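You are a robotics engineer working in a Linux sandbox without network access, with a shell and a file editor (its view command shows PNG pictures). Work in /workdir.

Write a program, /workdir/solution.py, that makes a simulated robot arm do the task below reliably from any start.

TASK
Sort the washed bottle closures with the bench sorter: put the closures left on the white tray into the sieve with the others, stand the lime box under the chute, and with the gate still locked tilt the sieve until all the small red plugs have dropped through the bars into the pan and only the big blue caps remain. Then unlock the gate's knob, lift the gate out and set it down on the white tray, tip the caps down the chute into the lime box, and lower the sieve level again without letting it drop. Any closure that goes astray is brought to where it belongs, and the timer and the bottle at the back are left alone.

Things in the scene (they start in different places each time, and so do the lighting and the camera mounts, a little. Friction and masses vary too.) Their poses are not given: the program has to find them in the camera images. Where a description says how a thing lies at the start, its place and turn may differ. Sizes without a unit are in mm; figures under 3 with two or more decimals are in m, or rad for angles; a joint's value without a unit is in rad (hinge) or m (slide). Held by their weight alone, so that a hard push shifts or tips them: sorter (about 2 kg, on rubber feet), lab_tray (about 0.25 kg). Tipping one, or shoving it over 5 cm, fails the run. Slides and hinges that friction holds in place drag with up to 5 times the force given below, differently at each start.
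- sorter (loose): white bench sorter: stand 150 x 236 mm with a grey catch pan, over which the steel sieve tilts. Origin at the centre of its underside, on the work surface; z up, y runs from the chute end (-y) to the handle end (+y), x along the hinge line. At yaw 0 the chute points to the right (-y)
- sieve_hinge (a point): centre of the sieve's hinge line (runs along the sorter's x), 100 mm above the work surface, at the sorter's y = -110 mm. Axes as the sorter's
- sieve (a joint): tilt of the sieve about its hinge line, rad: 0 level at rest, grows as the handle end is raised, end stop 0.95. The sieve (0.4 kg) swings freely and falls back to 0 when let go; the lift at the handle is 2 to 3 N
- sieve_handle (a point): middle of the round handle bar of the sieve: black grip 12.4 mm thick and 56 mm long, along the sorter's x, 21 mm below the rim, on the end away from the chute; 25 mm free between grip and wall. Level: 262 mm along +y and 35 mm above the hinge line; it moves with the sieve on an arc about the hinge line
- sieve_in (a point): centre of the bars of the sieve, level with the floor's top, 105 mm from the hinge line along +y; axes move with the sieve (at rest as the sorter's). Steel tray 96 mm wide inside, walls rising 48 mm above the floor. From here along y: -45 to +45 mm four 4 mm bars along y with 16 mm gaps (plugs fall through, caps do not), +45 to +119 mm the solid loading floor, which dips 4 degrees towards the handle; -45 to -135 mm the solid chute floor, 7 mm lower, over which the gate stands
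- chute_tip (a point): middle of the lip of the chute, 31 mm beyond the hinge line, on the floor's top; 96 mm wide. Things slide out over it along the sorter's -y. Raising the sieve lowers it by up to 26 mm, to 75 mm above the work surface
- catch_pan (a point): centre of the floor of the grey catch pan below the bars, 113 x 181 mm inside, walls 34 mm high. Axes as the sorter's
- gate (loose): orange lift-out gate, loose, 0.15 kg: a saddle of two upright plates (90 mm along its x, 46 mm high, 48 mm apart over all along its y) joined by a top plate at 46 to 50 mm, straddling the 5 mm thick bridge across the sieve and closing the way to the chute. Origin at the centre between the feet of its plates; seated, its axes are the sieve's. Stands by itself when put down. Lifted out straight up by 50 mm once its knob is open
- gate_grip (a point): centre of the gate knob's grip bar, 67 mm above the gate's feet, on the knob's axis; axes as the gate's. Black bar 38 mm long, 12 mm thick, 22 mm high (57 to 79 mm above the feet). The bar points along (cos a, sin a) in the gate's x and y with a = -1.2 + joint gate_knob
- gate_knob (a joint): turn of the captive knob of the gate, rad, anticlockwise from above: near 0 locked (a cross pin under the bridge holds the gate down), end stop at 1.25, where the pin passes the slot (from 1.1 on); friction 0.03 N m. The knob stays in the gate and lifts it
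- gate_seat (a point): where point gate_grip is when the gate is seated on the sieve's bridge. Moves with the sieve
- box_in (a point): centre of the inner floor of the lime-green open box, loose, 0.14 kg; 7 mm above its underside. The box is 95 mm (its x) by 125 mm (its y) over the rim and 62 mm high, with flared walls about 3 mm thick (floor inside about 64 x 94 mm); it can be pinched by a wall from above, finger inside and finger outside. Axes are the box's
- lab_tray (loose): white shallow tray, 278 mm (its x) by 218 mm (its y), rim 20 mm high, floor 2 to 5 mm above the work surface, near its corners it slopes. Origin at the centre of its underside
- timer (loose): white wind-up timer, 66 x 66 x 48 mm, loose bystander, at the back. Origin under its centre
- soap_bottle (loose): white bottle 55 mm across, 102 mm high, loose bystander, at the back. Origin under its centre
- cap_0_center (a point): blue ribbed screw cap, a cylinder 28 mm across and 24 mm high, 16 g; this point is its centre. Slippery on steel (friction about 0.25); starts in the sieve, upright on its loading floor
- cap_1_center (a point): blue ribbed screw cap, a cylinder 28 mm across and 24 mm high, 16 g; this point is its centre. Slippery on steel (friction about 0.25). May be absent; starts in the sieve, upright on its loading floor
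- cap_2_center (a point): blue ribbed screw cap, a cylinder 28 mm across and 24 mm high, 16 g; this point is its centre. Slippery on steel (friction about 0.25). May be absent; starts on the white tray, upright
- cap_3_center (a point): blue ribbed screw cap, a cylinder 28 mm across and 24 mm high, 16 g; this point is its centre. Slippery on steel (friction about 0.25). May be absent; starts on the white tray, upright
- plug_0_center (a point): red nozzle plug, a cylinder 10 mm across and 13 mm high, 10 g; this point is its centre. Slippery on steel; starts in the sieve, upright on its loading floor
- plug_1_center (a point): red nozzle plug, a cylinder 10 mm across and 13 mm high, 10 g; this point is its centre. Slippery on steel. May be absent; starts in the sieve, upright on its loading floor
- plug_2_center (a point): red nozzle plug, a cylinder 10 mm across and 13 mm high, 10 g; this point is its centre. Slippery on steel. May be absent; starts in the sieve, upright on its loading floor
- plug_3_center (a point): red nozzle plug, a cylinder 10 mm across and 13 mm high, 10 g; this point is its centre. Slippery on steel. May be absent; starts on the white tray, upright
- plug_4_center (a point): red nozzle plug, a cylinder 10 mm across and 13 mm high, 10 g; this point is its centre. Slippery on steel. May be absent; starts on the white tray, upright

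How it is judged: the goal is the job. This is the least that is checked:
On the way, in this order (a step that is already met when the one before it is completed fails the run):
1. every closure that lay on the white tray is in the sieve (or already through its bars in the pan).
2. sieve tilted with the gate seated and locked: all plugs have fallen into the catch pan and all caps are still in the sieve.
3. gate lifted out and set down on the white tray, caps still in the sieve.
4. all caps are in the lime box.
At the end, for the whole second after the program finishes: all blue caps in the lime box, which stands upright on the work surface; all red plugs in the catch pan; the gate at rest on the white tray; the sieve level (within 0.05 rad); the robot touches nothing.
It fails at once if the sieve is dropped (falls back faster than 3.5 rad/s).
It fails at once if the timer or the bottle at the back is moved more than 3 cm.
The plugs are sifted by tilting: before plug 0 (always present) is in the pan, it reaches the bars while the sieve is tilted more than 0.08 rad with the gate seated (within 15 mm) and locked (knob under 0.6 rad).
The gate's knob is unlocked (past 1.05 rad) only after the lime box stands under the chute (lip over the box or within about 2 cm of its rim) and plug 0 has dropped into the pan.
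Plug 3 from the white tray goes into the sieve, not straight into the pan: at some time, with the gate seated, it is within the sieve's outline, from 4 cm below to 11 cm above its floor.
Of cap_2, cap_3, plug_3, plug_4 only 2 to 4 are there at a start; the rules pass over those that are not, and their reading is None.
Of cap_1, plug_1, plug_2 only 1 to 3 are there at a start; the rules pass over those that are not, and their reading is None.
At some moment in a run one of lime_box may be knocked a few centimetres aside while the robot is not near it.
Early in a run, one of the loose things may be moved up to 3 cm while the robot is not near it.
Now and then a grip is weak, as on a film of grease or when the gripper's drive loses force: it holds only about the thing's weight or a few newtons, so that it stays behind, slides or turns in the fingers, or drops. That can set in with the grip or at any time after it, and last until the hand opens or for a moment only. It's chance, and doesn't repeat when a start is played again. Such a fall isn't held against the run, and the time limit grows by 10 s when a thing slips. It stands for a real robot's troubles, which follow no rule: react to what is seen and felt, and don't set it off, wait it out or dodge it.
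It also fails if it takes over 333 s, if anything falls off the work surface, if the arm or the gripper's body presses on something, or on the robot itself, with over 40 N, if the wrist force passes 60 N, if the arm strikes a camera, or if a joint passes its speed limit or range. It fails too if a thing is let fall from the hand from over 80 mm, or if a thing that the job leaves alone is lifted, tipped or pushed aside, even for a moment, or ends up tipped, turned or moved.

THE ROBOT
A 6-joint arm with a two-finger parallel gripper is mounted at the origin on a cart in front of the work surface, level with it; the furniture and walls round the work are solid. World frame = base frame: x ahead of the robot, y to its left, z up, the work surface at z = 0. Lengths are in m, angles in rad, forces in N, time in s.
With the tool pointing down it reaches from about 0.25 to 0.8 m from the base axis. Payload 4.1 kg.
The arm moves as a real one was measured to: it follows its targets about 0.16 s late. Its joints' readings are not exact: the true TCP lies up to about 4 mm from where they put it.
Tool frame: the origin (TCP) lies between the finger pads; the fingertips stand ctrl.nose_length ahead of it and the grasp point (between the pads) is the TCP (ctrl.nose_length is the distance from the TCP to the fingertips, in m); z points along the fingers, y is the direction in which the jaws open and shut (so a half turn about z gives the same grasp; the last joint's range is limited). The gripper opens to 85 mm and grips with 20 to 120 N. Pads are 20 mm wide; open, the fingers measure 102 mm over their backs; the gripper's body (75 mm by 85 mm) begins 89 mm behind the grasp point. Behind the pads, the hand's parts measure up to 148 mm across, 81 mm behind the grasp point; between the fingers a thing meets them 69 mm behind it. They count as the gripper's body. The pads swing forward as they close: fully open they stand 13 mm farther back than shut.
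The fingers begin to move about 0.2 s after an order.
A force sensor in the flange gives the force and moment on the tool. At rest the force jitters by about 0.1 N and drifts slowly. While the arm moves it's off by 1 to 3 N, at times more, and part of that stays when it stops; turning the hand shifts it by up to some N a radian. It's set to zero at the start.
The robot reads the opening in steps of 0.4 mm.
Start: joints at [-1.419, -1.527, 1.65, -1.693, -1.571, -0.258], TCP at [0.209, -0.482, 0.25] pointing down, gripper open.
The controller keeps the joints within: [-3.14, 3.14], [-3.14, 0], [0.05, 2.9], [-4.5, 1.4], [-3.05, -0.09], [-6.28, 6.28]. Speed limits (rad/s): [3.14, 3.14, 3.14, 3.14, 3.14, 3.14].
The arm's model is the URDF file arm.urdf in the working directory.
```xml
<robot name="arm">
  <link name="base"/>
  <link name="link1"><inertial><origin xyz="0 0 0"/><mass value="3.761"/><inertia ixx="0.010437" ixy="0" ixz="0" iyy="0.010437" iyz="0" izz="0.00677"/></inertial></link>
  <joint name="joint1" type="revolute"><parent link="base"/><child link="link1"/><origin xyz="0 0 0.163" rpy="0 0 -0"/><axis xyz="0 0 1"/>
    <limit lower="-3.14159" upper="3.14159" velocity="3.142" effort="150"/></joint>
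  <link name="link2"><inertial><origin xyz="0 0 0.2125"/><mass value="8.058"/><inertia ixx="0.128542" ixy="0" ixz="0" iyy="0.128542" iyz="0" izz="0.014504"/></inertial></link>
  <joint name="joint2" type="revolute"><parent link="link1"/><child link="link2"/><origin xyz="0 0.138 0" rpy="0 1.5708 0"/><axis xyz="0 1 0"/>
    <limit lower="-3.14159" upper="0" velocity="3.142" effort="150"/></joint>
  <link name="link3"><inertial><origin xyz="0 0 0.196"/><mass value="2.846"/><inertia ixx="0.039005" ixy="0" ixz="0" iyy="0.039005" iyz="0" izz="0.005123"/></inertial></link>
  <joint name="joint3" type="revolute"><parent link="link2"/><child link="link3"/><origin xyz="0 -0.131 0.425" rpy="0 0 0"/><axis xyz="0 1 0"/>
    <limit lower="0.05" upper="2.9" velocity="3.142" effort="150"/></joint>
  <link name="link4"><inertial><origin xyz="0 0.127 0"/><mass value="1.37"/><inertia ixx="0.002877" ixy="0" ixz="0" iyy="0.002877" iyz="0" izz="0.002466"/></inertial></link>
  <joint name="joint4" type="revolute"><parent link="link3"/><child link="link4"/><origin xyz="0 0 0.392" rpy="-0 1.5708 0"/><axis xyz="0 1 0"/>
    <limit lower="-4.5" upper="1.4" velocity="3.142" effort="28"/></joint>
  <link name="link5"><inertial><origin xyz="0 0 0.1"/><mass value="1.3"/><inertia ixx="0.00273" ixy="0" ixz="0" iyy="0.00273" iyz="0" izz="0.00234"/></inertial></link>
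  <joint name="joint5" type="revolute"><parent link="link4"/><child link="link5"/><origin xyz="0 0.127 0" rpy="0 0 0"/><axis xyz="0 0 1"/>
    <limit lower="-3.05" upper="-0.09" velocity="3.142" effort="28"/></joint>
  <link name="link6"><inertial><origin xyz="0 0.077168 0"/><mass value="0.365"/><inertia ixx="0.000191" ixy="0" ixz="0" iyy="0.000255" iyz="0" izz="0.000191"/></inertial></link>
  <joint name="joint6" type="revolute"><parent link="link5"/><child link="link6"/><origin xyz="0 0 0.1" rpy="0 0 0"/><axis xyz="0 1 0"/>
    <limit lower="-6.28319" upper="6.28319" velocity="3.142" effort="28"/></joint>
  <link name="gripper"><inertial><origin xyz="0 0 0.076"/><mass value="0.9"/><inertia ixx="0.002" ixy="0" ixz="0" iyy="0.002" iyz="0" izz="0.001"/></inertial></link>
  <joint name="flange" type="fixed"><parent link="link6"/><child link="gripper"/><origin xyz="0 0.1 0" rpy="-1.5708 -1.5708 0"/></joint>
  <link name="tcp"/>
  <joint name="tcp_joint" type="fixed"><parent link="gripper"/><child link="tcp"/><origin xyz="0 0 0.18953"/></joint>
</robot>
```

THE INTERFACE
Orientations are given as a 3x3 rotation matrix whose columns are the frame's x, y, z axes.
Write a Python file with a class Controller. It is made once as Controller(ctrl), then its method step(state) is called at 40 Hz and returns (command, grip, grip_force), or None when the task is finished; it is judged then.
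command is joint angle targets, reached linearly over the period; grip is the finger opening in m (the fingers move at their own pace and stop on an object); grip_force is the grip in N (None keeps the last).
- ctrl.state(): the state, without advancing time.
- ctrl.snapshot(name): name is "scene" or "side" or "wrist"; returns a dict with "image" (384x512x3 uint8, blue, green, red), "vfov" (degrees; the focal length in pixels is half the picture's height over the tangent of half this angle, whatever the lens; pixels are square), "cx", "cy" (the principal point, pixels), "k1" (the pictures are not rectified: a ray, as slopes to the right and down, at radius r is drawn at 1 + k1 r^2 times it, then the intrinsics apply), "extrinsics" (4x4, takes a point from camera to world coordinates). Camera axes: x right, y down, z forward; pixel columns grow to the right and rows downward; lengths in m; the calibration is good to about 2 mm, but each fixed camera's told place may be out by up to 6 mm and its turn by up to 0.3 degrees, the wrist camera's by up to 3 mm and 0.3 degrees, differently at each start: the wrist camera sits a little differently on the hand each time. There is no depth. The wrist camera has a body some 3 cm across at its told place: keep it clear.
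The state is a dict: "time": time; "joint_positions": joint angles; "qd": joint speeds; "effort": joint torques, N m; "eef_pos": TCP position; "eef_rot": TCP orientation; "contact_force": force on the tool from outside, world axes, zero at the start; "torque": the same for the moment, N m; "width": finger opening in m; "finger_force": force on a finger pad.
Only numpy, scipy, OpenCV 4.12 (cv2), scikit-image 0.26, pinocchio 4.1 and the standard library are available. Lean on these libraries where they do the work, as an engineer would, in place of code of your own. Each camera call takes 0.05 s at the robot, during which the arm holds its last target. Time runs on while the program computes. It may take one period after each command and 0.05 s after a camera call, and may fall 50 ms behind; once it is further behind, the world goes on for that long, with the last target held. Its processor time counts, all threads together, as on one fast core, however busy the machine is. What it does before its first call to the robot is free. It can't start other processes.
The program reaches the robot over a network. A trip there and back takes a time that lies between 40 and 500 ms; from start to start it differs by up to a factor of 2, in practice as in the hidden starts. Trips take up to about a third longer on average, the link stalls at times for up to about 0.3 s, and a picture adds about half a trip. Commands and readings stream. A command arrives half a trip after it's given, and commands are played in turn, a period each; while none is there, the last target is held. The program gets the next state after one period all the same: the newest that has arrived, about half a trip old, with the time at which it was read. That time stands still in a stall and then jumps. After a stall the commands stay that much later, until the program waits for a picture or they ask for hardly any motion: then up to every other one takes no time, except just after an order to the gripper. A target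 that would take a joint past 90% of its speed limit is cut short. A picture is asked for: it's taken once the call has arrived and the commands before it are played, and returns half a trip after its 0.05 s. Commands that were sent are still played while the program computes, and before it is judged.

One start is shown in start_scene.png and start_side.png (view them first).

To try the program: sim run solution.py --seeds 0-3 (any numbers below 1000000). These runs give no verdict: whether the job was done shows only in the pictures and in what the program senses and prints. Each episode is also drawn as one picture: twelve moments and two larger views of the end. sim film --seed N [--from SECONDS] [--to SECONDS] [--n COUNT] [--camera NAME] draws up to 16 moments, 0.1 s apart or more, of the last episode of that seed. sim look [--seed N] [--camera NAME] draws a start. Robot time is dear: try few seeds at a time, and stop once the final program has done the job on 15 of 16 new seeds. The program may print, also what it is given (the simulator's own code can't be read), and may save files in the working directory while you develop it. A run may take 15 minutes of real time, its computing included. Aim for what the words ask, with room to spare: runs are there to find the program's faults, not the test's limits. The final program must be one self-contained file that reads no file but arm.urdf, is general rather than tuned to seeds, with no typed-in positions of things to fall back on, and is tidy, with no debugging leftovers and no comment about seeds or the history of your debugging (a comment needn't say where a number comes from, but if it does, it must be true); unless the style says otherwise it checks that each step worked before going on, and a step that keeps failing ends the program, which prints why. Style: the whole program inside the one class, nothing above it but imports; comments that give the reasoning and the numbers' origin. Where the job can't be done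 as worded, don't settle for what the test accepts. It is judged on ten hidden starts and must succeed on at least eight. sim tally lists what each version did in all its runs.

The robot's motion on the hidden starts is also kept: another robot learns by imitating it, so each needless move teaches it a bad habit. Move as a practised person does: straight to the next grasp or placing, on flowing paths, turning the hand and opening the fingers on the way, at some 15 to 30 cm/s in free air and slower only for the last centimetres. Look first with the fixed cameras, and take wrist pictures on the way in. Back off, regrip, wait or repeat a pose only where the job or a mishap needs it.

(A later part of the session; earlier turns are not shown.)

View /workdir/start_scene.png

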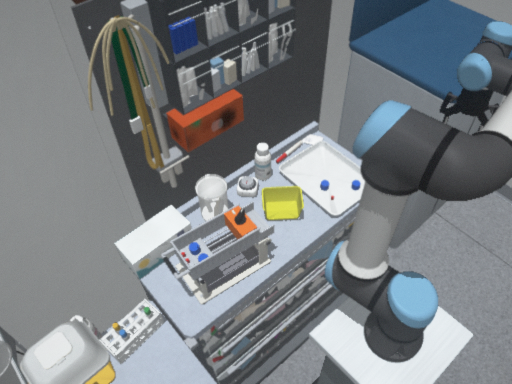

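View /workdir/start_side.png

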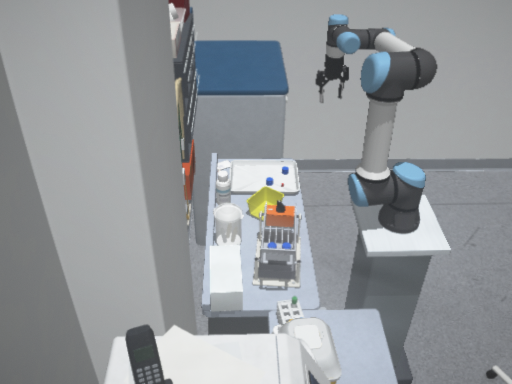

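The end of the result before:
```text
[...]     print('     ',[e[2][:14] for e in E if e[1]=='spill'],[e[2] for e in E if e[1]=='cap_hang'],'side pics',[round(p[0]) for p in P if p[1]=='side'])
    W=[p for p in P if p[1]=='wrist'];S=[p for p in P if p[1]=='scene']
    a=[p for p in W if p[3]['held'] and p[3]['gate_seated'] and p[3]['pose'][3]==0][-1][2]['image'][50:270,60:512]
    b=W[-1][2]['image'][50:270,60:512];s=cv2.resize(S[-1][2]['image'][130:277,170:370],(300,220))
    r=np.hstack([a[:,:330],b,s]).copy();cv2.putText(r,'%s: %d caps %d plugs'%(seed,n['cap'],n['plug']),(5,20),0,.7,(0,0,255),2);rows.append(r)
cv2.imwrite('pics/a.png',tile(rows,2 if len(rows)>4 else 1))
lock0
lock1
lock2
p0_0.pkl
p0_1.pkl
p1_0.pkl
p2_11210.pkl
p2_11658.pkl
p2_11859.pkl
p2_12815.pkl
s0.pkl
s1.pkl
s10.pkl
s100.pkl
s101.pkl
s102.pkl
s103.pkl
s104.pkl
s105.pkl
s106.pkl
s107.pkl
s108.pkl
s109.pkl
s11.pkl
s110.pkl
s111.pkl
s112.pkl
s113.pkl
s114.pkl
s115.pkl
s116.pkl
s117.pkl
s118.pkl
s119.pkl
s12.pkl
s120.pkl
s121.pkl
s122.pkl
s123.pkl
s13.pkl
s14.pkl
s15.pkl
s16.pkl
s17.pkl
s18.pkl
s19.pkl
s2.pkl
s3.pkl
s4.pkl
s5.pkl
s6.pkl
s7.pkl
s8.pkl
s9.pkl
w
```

```bash
cd /workdir && cat dev/show.py; cat > dev/tr.py <<'E'
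from show import *
ims=[]
for seed in sys.argv[1:]:
    L,P,E=load(seed);c=ctl(P[2][4])
    pics=[]
    for p in P[:3]:
        q=dict(p[2]);q['hsv']=cv2.cvtColor(q['image'],cv2.COLOR_BGR2HSV);pics.append(q)
    ims+= [cv2.resize(draw(c,q,c.to_fetch),None,fx=.6,fy=.6,interpolation=cv2.INTER_AREA) for q in pics]
cv2.imwrite('pics/a.png',tile(ims,3))
E
python dev/tr.py 110 117 102
```

View /workdir/pics/a.png

```text
from off import *
def load(seed):
    L,P,E=[],[],[]
    with open(f'data/s{seed}.pkl','rb') as f:
        while True:
            try: a,b,c=pickle.load(f)
            except Exception: break
            L+=a;P+=b;E+=c
    for p in P: p[2]['hsv']=cv2.cvtColor(p[2]['image'],cv2.COLOR_BGR2HSV)
    return np.array(L),P,E
def ctl(st):
    import copy
    c=solution.Controller(Fake([]));c.__dict__.update(copy.deepcopy(st));return c
if __name__=='__main__':
    L,P,E=load(sys.argv[1]);mode=sys.argv[2]
    t0,t1=(float(a) for a in sys.argv[3:5]) if len(sys.argv)>4 else (0,1e9)
    if 'e' in mode:
        for e in E:
            if t0<=e[0]<=t1 and (e[1] not in('>travel','>release','>close','<release') or 'v' in mode): print('%.2f'%e[0],*e[1:])
    if 'l' in mode:
        for l in L[(L[:,0]>=t0)&(L[:,0]<=t1)][::int(sys.argv[5]) if len(sys.argv)>5 else 4]: print('%.2f'%l[0],l[1:7],l[7:10],l[10:13].round(1),'%.4f %.3f %.1f'%tuple(l[13:16]),l[16:].round(2))
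    if 'p' in mode:
        ims=[]
        for t,n,pic,a,b in P:
            if t0<=t<=t1:
                c=ctl(b);c.tilt=a['tilt'];im=draw(c,pic,c.closures(pic));cv2.putText(im,'%.1f %s'%(t,n),(10,40),0,1.2,(0,0,255),3);ims.append(im)
        n=2 if len(ims)<=4 else 3 if len(ims)<=9 else 4 if len(ims)<=20 else 5
        o=tile(ims,n);cv2.imwrite('pics/a.png',cv2.resize(o,None,fx=2000/o.shape[1],fy=2000/o.shape[1],interpolation=cv2.INTER_AREA))
```

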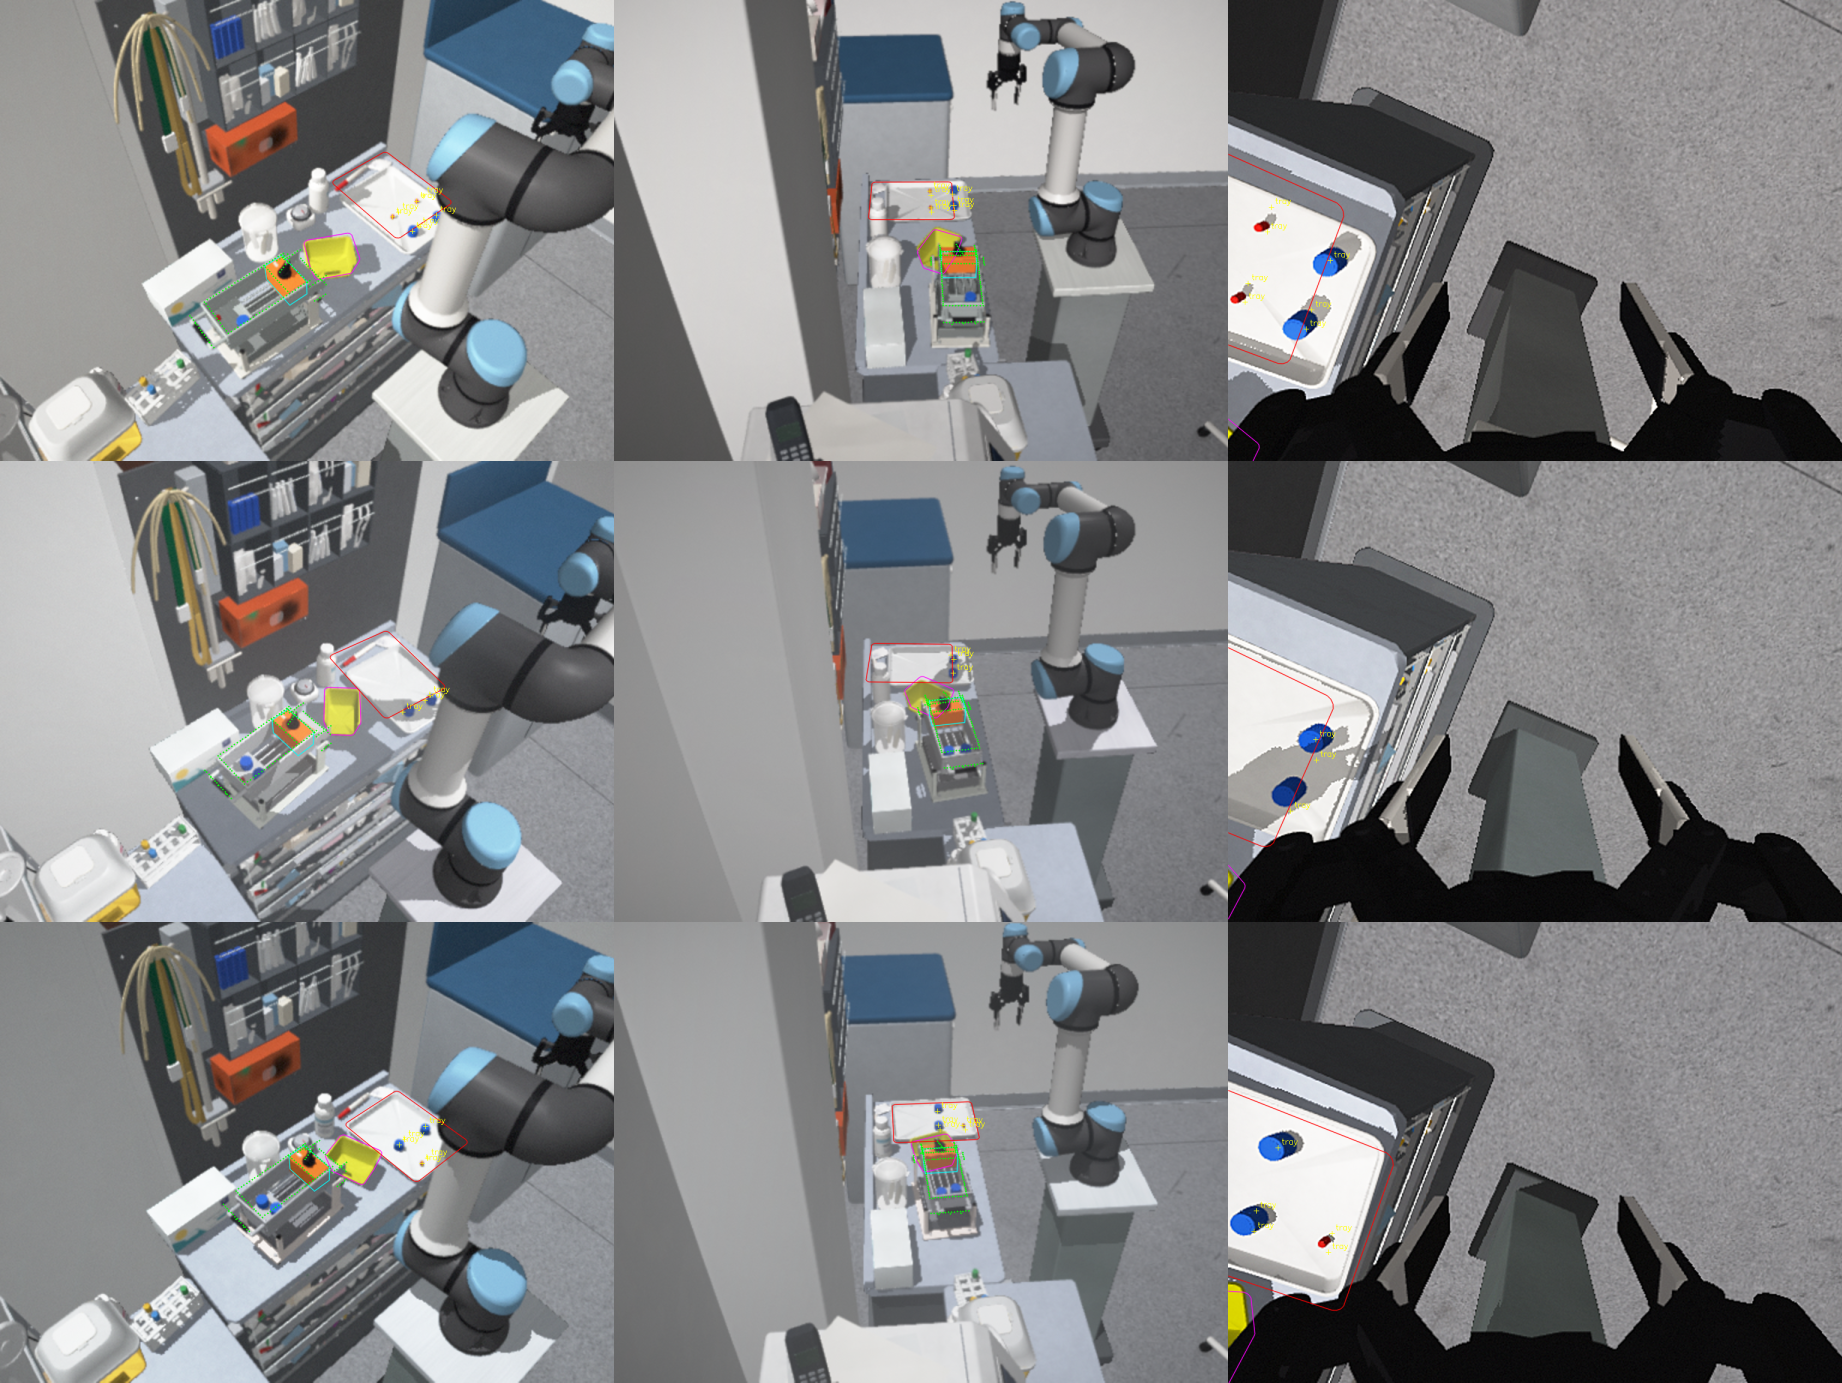

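```bash
cd /workdir && cat > dev/tr2.py <<'E'
from show import *
import pickle,os
seeds=list(range(0,20))+list(range(100,124))
if not os.path.exists('data/first.pkl'):
    D={}
    for s in seeds:
        L,P,E=load(s);D[s]=P[:3]
    pickle.dump(D,open('data/first.pkl','wb'))
D=pickle.load(open('data/first.pkl','rb'))
if __name__=='__main__':
  ims=[]
  for s in (110,117,102,119,8,100,3,105):
    P=D[s];c=ctl(P[2][4]);pics=[p[2] for p in P]
    cell, cells = 0.0025, np.arange(-110, 111)
    middle = np.array([.48,-.3])
    grid = np.stack([*np.meshgrid(cells * cell, cells * cell, indexing="ij"),np.full((len(cells),) * 2, 0.018)], axis=-1)+np.r_[middle,0]
    for pic in pics:
        ims.append(c.sample(pic,pic['image'],grid)[::-1,::-1])
  cv2.imwrite('pics/a.png',cv2.resize(tile(ims,6),None,fx=1.4,fy=1.4))
E
python dev/tr2.py
```

View /workdir/pics/a.png

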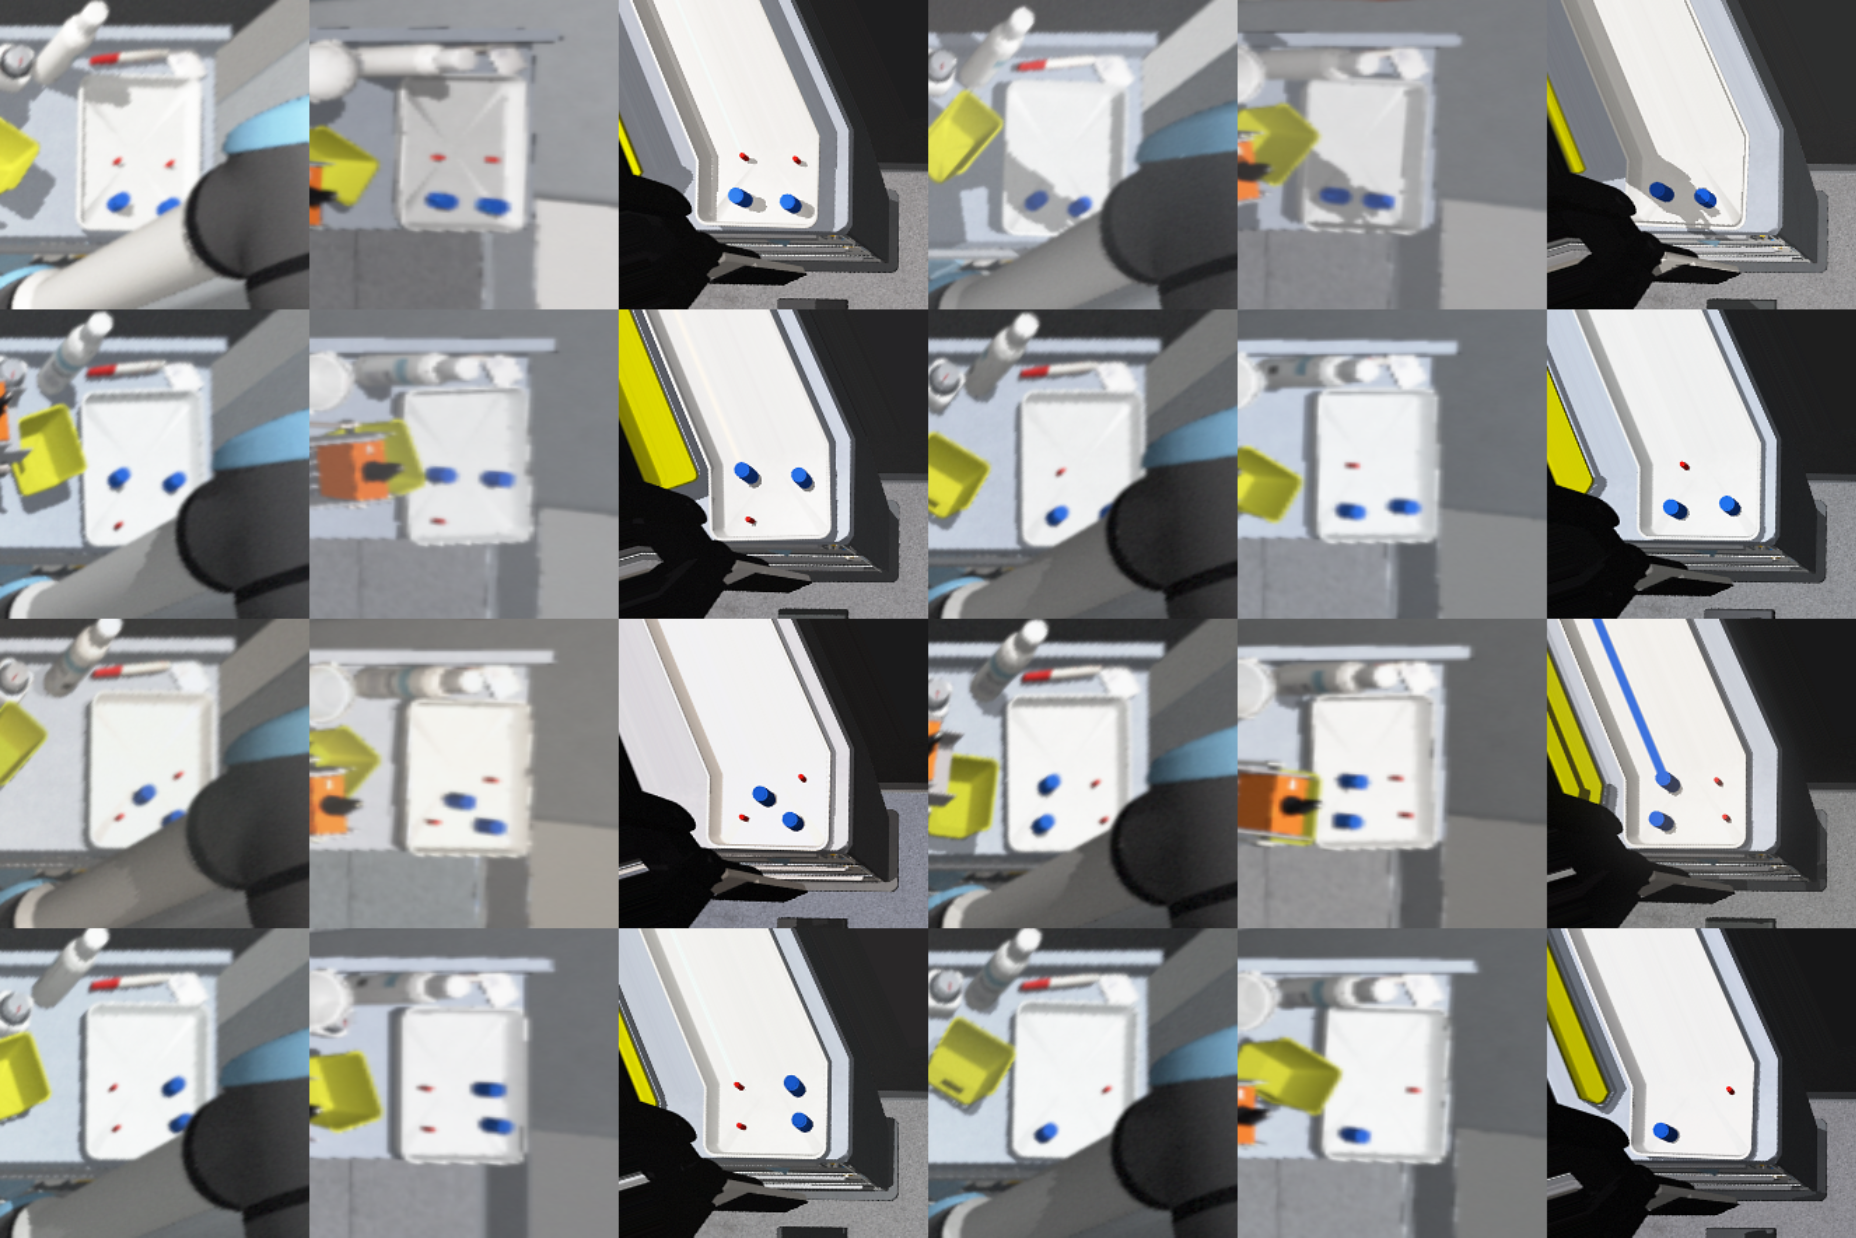

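```bash
cd /workdir && cat > dev/tr3.py <<'E'
from tr2 import *
from scipy.ndimage import uniform_filter
def find_tray(self, pics, wa=1,k=.25):
    cell, cells = 0.004, np.arange(-70, 71)
    middle = self.box[:2] + 0.22 * self.turn_z(self.sorter[3])[:2, :2] @ [0, -1]
    grid = np.stack([*np.meshgrid(cells * cell, cells * cell, indexing="ij"),np.full((len(cells),) * 2, 0.018)], axis=-1)
    whites = []
    for pic in pics:
        blue, _, red = cv2.split(np.log(pic["image"].astype(np.float32) + 10))
        white = red - 2 * np.clip(blue - red, 0,.25)
        top = self.sample(pic, white, self.world(np.r_[middle, 0, 0], grid))
        whites.append(white - np.percentile(top, 93))
    half=np.round(np.array([0.139, 0.109]) / cell).astype(int)
    best = (-np.inf, None);S=[]
    for yaw in np.arange(-0.4, 0.41, 0.04):
        points = self.world(np.r_[middle, 0, yaw], grid)
        tops=np.array([self.sample(pic, w, points) for pic, w in zip(pics, whites)])
        score=wa*uniform_filter(np.clip(1+tops/.6,0,1).mean(0),2*half-1,mode='constant')
        for axis in (0,1):
            rise=np.tanh((np.roll(tops,-1,axis+1)-np.roll(tops,1,axis+1))/k).mean(0)
            rise=uniform_filter(rise,np.roll([2*0+1,2*half[1-axis]-7],axis))
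            score=score+(np.roll(rise,half[axis],axis)-np.roll(rise,-half[axis],axis))/4
        S.append(score)
        if score.max() > best[0]:
            centre = points[np.unravel_index(score.argmax(), score.shape)]
            best = (score.max(), np.r_[centre[:2], 0, yaw])
    second=-9
    for sc,yaw in zip(S,np.arange(-0.4, 0.41, 0.04)):
        points = self.world(np.r_[middle, 0, yaw], grid)
        second=max(second,sc[np.linalg.norm(points[...,:2]-best[1][:2],axis=-1)>.025].max())
    return best,second
if __name__=='__main__':
  ims=[]
  for s,P in D.items():
    c=ctl(P[2][4]);pics=[p[2] for p in P];old=c.tray
    t=time.process_time();(sc,tr),sec=find_tray(c,pics[:2],*map(float,sys.argv[1:]));t=time.process_time()-t
    print(s,old,tr,'%.2f margin %.2f t %.2f'%(sc,sc-sec,t));c.tray=tr
    cell, cells = 0.002, np.arange(-100, 101)
    grid = np.stack([*np.meshgrid(cells * cell, cells * cell, indexing="ij"),np.full((len(cells),) * 2, 0.018)], axis=-1)
    im=c.sample(pics[0],pics[0]['image'],c.world(tr,grid))[::-1,::-1].copy();cv2.rectangle(im,(100-54,100-70),(100+55,100+69),(0,0,255));cv2.putText(im,str(s),(5,15),0,.5,(0,0,255));ims.append(im)
  cv2.imwrite('pics/a.png',tile(ims,9))
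E
python dev/tr3.py 0.6 .25
```

View /workdir/pics/a.png

```text
0 [ 0.475  -0.2682  0.      0.05  ] [ 0.4733 -0.279   0.      0.04  ] 0.95 margin 0.07 t 0.09
1 [ 0.4795 -0.2814  0.     -0.05  ] [ 0.5308 -0.2901  0.     -0.    ] 0.94 margin 0.00 t 0.09
2 [ 0.4837 -0.2492  0.     -0.    ] [ 0.483 -0.253  0.    -0.04 ] 1.00 margin 0.08 t 0.08
3 [ 0.4808 -0.2888  0.     -0.05  ] [ 0.4762 -0.2885  0.     -0.04  ] 0.91 margin 0.03 t 0.08
4 [ 0.4802 -0.2626  0.     -0.    ] [ 0.4832 -0.2666  0.     -0.    ] 1.10 margin 0.18 t 0.07
5 [ 0.4855 -0.2935  0.     -0.05  ] [ 0.4846 -0.2944  0.     -0.04  ] 1.03 margin 0.07 t 0.08
6 [ 0.4813 -0.273   0.      0.05  ] [ 0.5346 -0.2742  0.      0.04  ] 1.06 margin 0.07 t 0.09
7 [ 0.4802 -0.2823  0.     -0.    ] [ 0.4842 -0.2843  0.     -0.    ] 0.95 margin 0.05 t 0.08
8 [ 0.5365 -0.3046  0.     -0.05  ] [ 0.5343 -0.3092  0.     -0.    ] 0.90 margin 0.03 t 0.08
9 [ 0.4832 -0.2542  0.     -0.    ] [ 0.4852 -0.2642  0.     -0.    ] 0.94 margin 0.16 t 0.09
10 [ 0.4818 -0.2759  0.     -0.    ] [ 0.4848 -0.2759  0.     -0.    ] 0.92 margin 0.05 t 0.09
11 [ 0.4801 -0.2978  0.     -0.05  ] [ 0.4918 -0.2978  0.     -0.    ] 1.03 margin 0.19 t 0.08
12 [ 0.4819 -0.2899  0.     -0.05  ] [ 0.4834 -0.2943  0.     -0.04  ] 1.13 margin 0.16 t 0.08
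13 [ 0.4791 -0.2741  0.      0.05  ] [ 0.5575 -0.2765  0.      0.04  ] 0.95 margin 0.02 t 0.08
14 [ 0.5365 -0.2741  0.     -0.    ] [ 0.5685 -0.2721  0.     -0.    ] 0.92 margin 0.01 t 0.08
15 [ 0.4746 -0.2804  0.     -0.    ] [ 0.4736 -0.2854  0.     -0.    ] 1.09 margin 0.05 t 0.08
16 [ 0.4881 -0.2645  0.     -0.    ] [ 0.491  -0.2633  0.      0.04  ] 0.95 margin 0.05 t 0.08
17 [ 0.4784 -0.2943  0.     -0.05  ] [ 0.5329 -0.3008  0.     -0.    ] 0.96 margin 0.10 t 0.08
18 [ 0.476  -0.2772  0.     -0.    ] [ 0.476  -0.2792  0.     -0.    ] 1.03 margin 0.08 t 0.08
19 [ 0.4801 -0.2741  0.     -0.05  ] [ 0.4741 -0.2764  0.     -0.04  ] 1.00 margin 0.07 t 0.08
100 [ 0.4848 -0.2713  0.      0.05  ] [ 0.4834 -0.2778  0.     -0.    ] 1.07 margin 0.17 t 0.08
101 [ 0.4787 -0.2879  0.     -0.    ] [ 0.4808 -0.2878  0.      0.04  ] 0.94 margin 0.02 t 0.08
102 [ 0.4734 -0.2822  0.     -0.    ] [ 0.4774 -0.2802  0.     -0.    ] 0.86 margin 0.00 t 0.08
103 [ 0.4836 -0.2645  0.     -0.    ] [ 0.5633 -0.2769  0.      0.04  ] 0.96 margin 0.05 t 0.08
104 [ 0.4776 -0.2798  0.     -0.05  ] [ 0.5261 -0.2858  0.     -0.    ] 0.94 margin 0.07 t 0.08
105 [ 0.4786 -0.2875  0.     -0.05  ] [ 0.53   -0.2905  0.     -0.    ] 1.05 margin 0.10 t 0.08
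106 [ 0.48   -0.2835  0.      0.05  ] [ 0.4791 -0.283   0.      0.04  ] 0.93 margin 0.17 t 0.08
107 [ 0.4863 -0.2824  0.     -0.05  ] [ 0.4884 -0.2814  0.     -0.04  ] 1.11 margin 0.08 t 0.08
108 [ 0.474  -0.2699  0.     -0.05  ] [ 0.4855 -0.2769  0.     -0.    ] 0.91 margin 0.05 t 0.08
109 [ 0.4898 -0.2603  0.      0.05  ] [ 0.4902 -0.2631  0.      0.04  ] 0.97 margin 0.06 t 0.08
110 [ 0.5357 -0.2975  0.     -0.05  ] [ 0.5344 -0.2953  0.     -0.    ] 0.84 margin 0.06 t 0.08
111 [ 0.4831 -0.2893  0.     -0.05  ] [ 0.4801 -0.2934  0.     -0.04  ] 1.10 margin 0.16 t 0.08
112 [ 0.4775 -0.2769  0.     -0.05  ] [ 0.489  -0.2734  0.     -0.    ] 0.97 margin 0.13 t 0.08
113 [ 0.4884 -0.276   0.     -0.    ] [ 0.4911 -0.2811  0.      0.04  ] 0.94 margin 0.06 t 0.08
114 [ 0.4783 -0.2862  0.     -0.    ] [ 0.4783 -0.2852  0.     -0.    ] 1.09 margin 0.04 t 0.08
115 [ 0.4766 -0.2885  0.     -0.05  ] [ 0.5316 -0.2925  0.     -0.    ] 0.89 margin 0.01 t 0.08
116 [ 0.48   -0.2811  0.     -0.05  ] [ 0.4808 -0.2811  0.     -0.04  ] 1.04 margin 0.14 t 0.07
117 [ 0.541  -0.2661  0.     -0.1   ] [ 0.5546 -0.2705  0.     -0.    ] 0.89 margin 0.06 t 0.07
118 [ 0.474 -0.269  0.    -0.05 ] [ 0.476  -0.2692  0.     -0.04  ] 1.04 margin 0.14 t 0.07
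119 [ 0.4788 -0.2749  0.     -0.    ] [ 0.4748 -0.2749  0.     -0.    ] 0.98 margin 0.03 t 0.08
120 [ 0.487  -0.2894  0.     -0.    ] [ 0.487  -0.2924  0.     -0.    ] 1.08 margin 0.15 t 0.08
121 [ 0.4801 -0.2648  0.      0.05  ] [ 0.4841 -0.2666  0.      0.04  ] 1.03 margin 0.09 t 0.08
122 [ 0.4755 -0.2753  0.     -0.    ] [ 0.4745 -0.2923  0.     -0.    ] 0.98 margin 0.06 t 0.08
123 [ 0.477  -0.2665  0.      0.05  ] [ 0.479  -0.2683  0.      0.04  ] 1.13 margin 0.15 t 0.08
```

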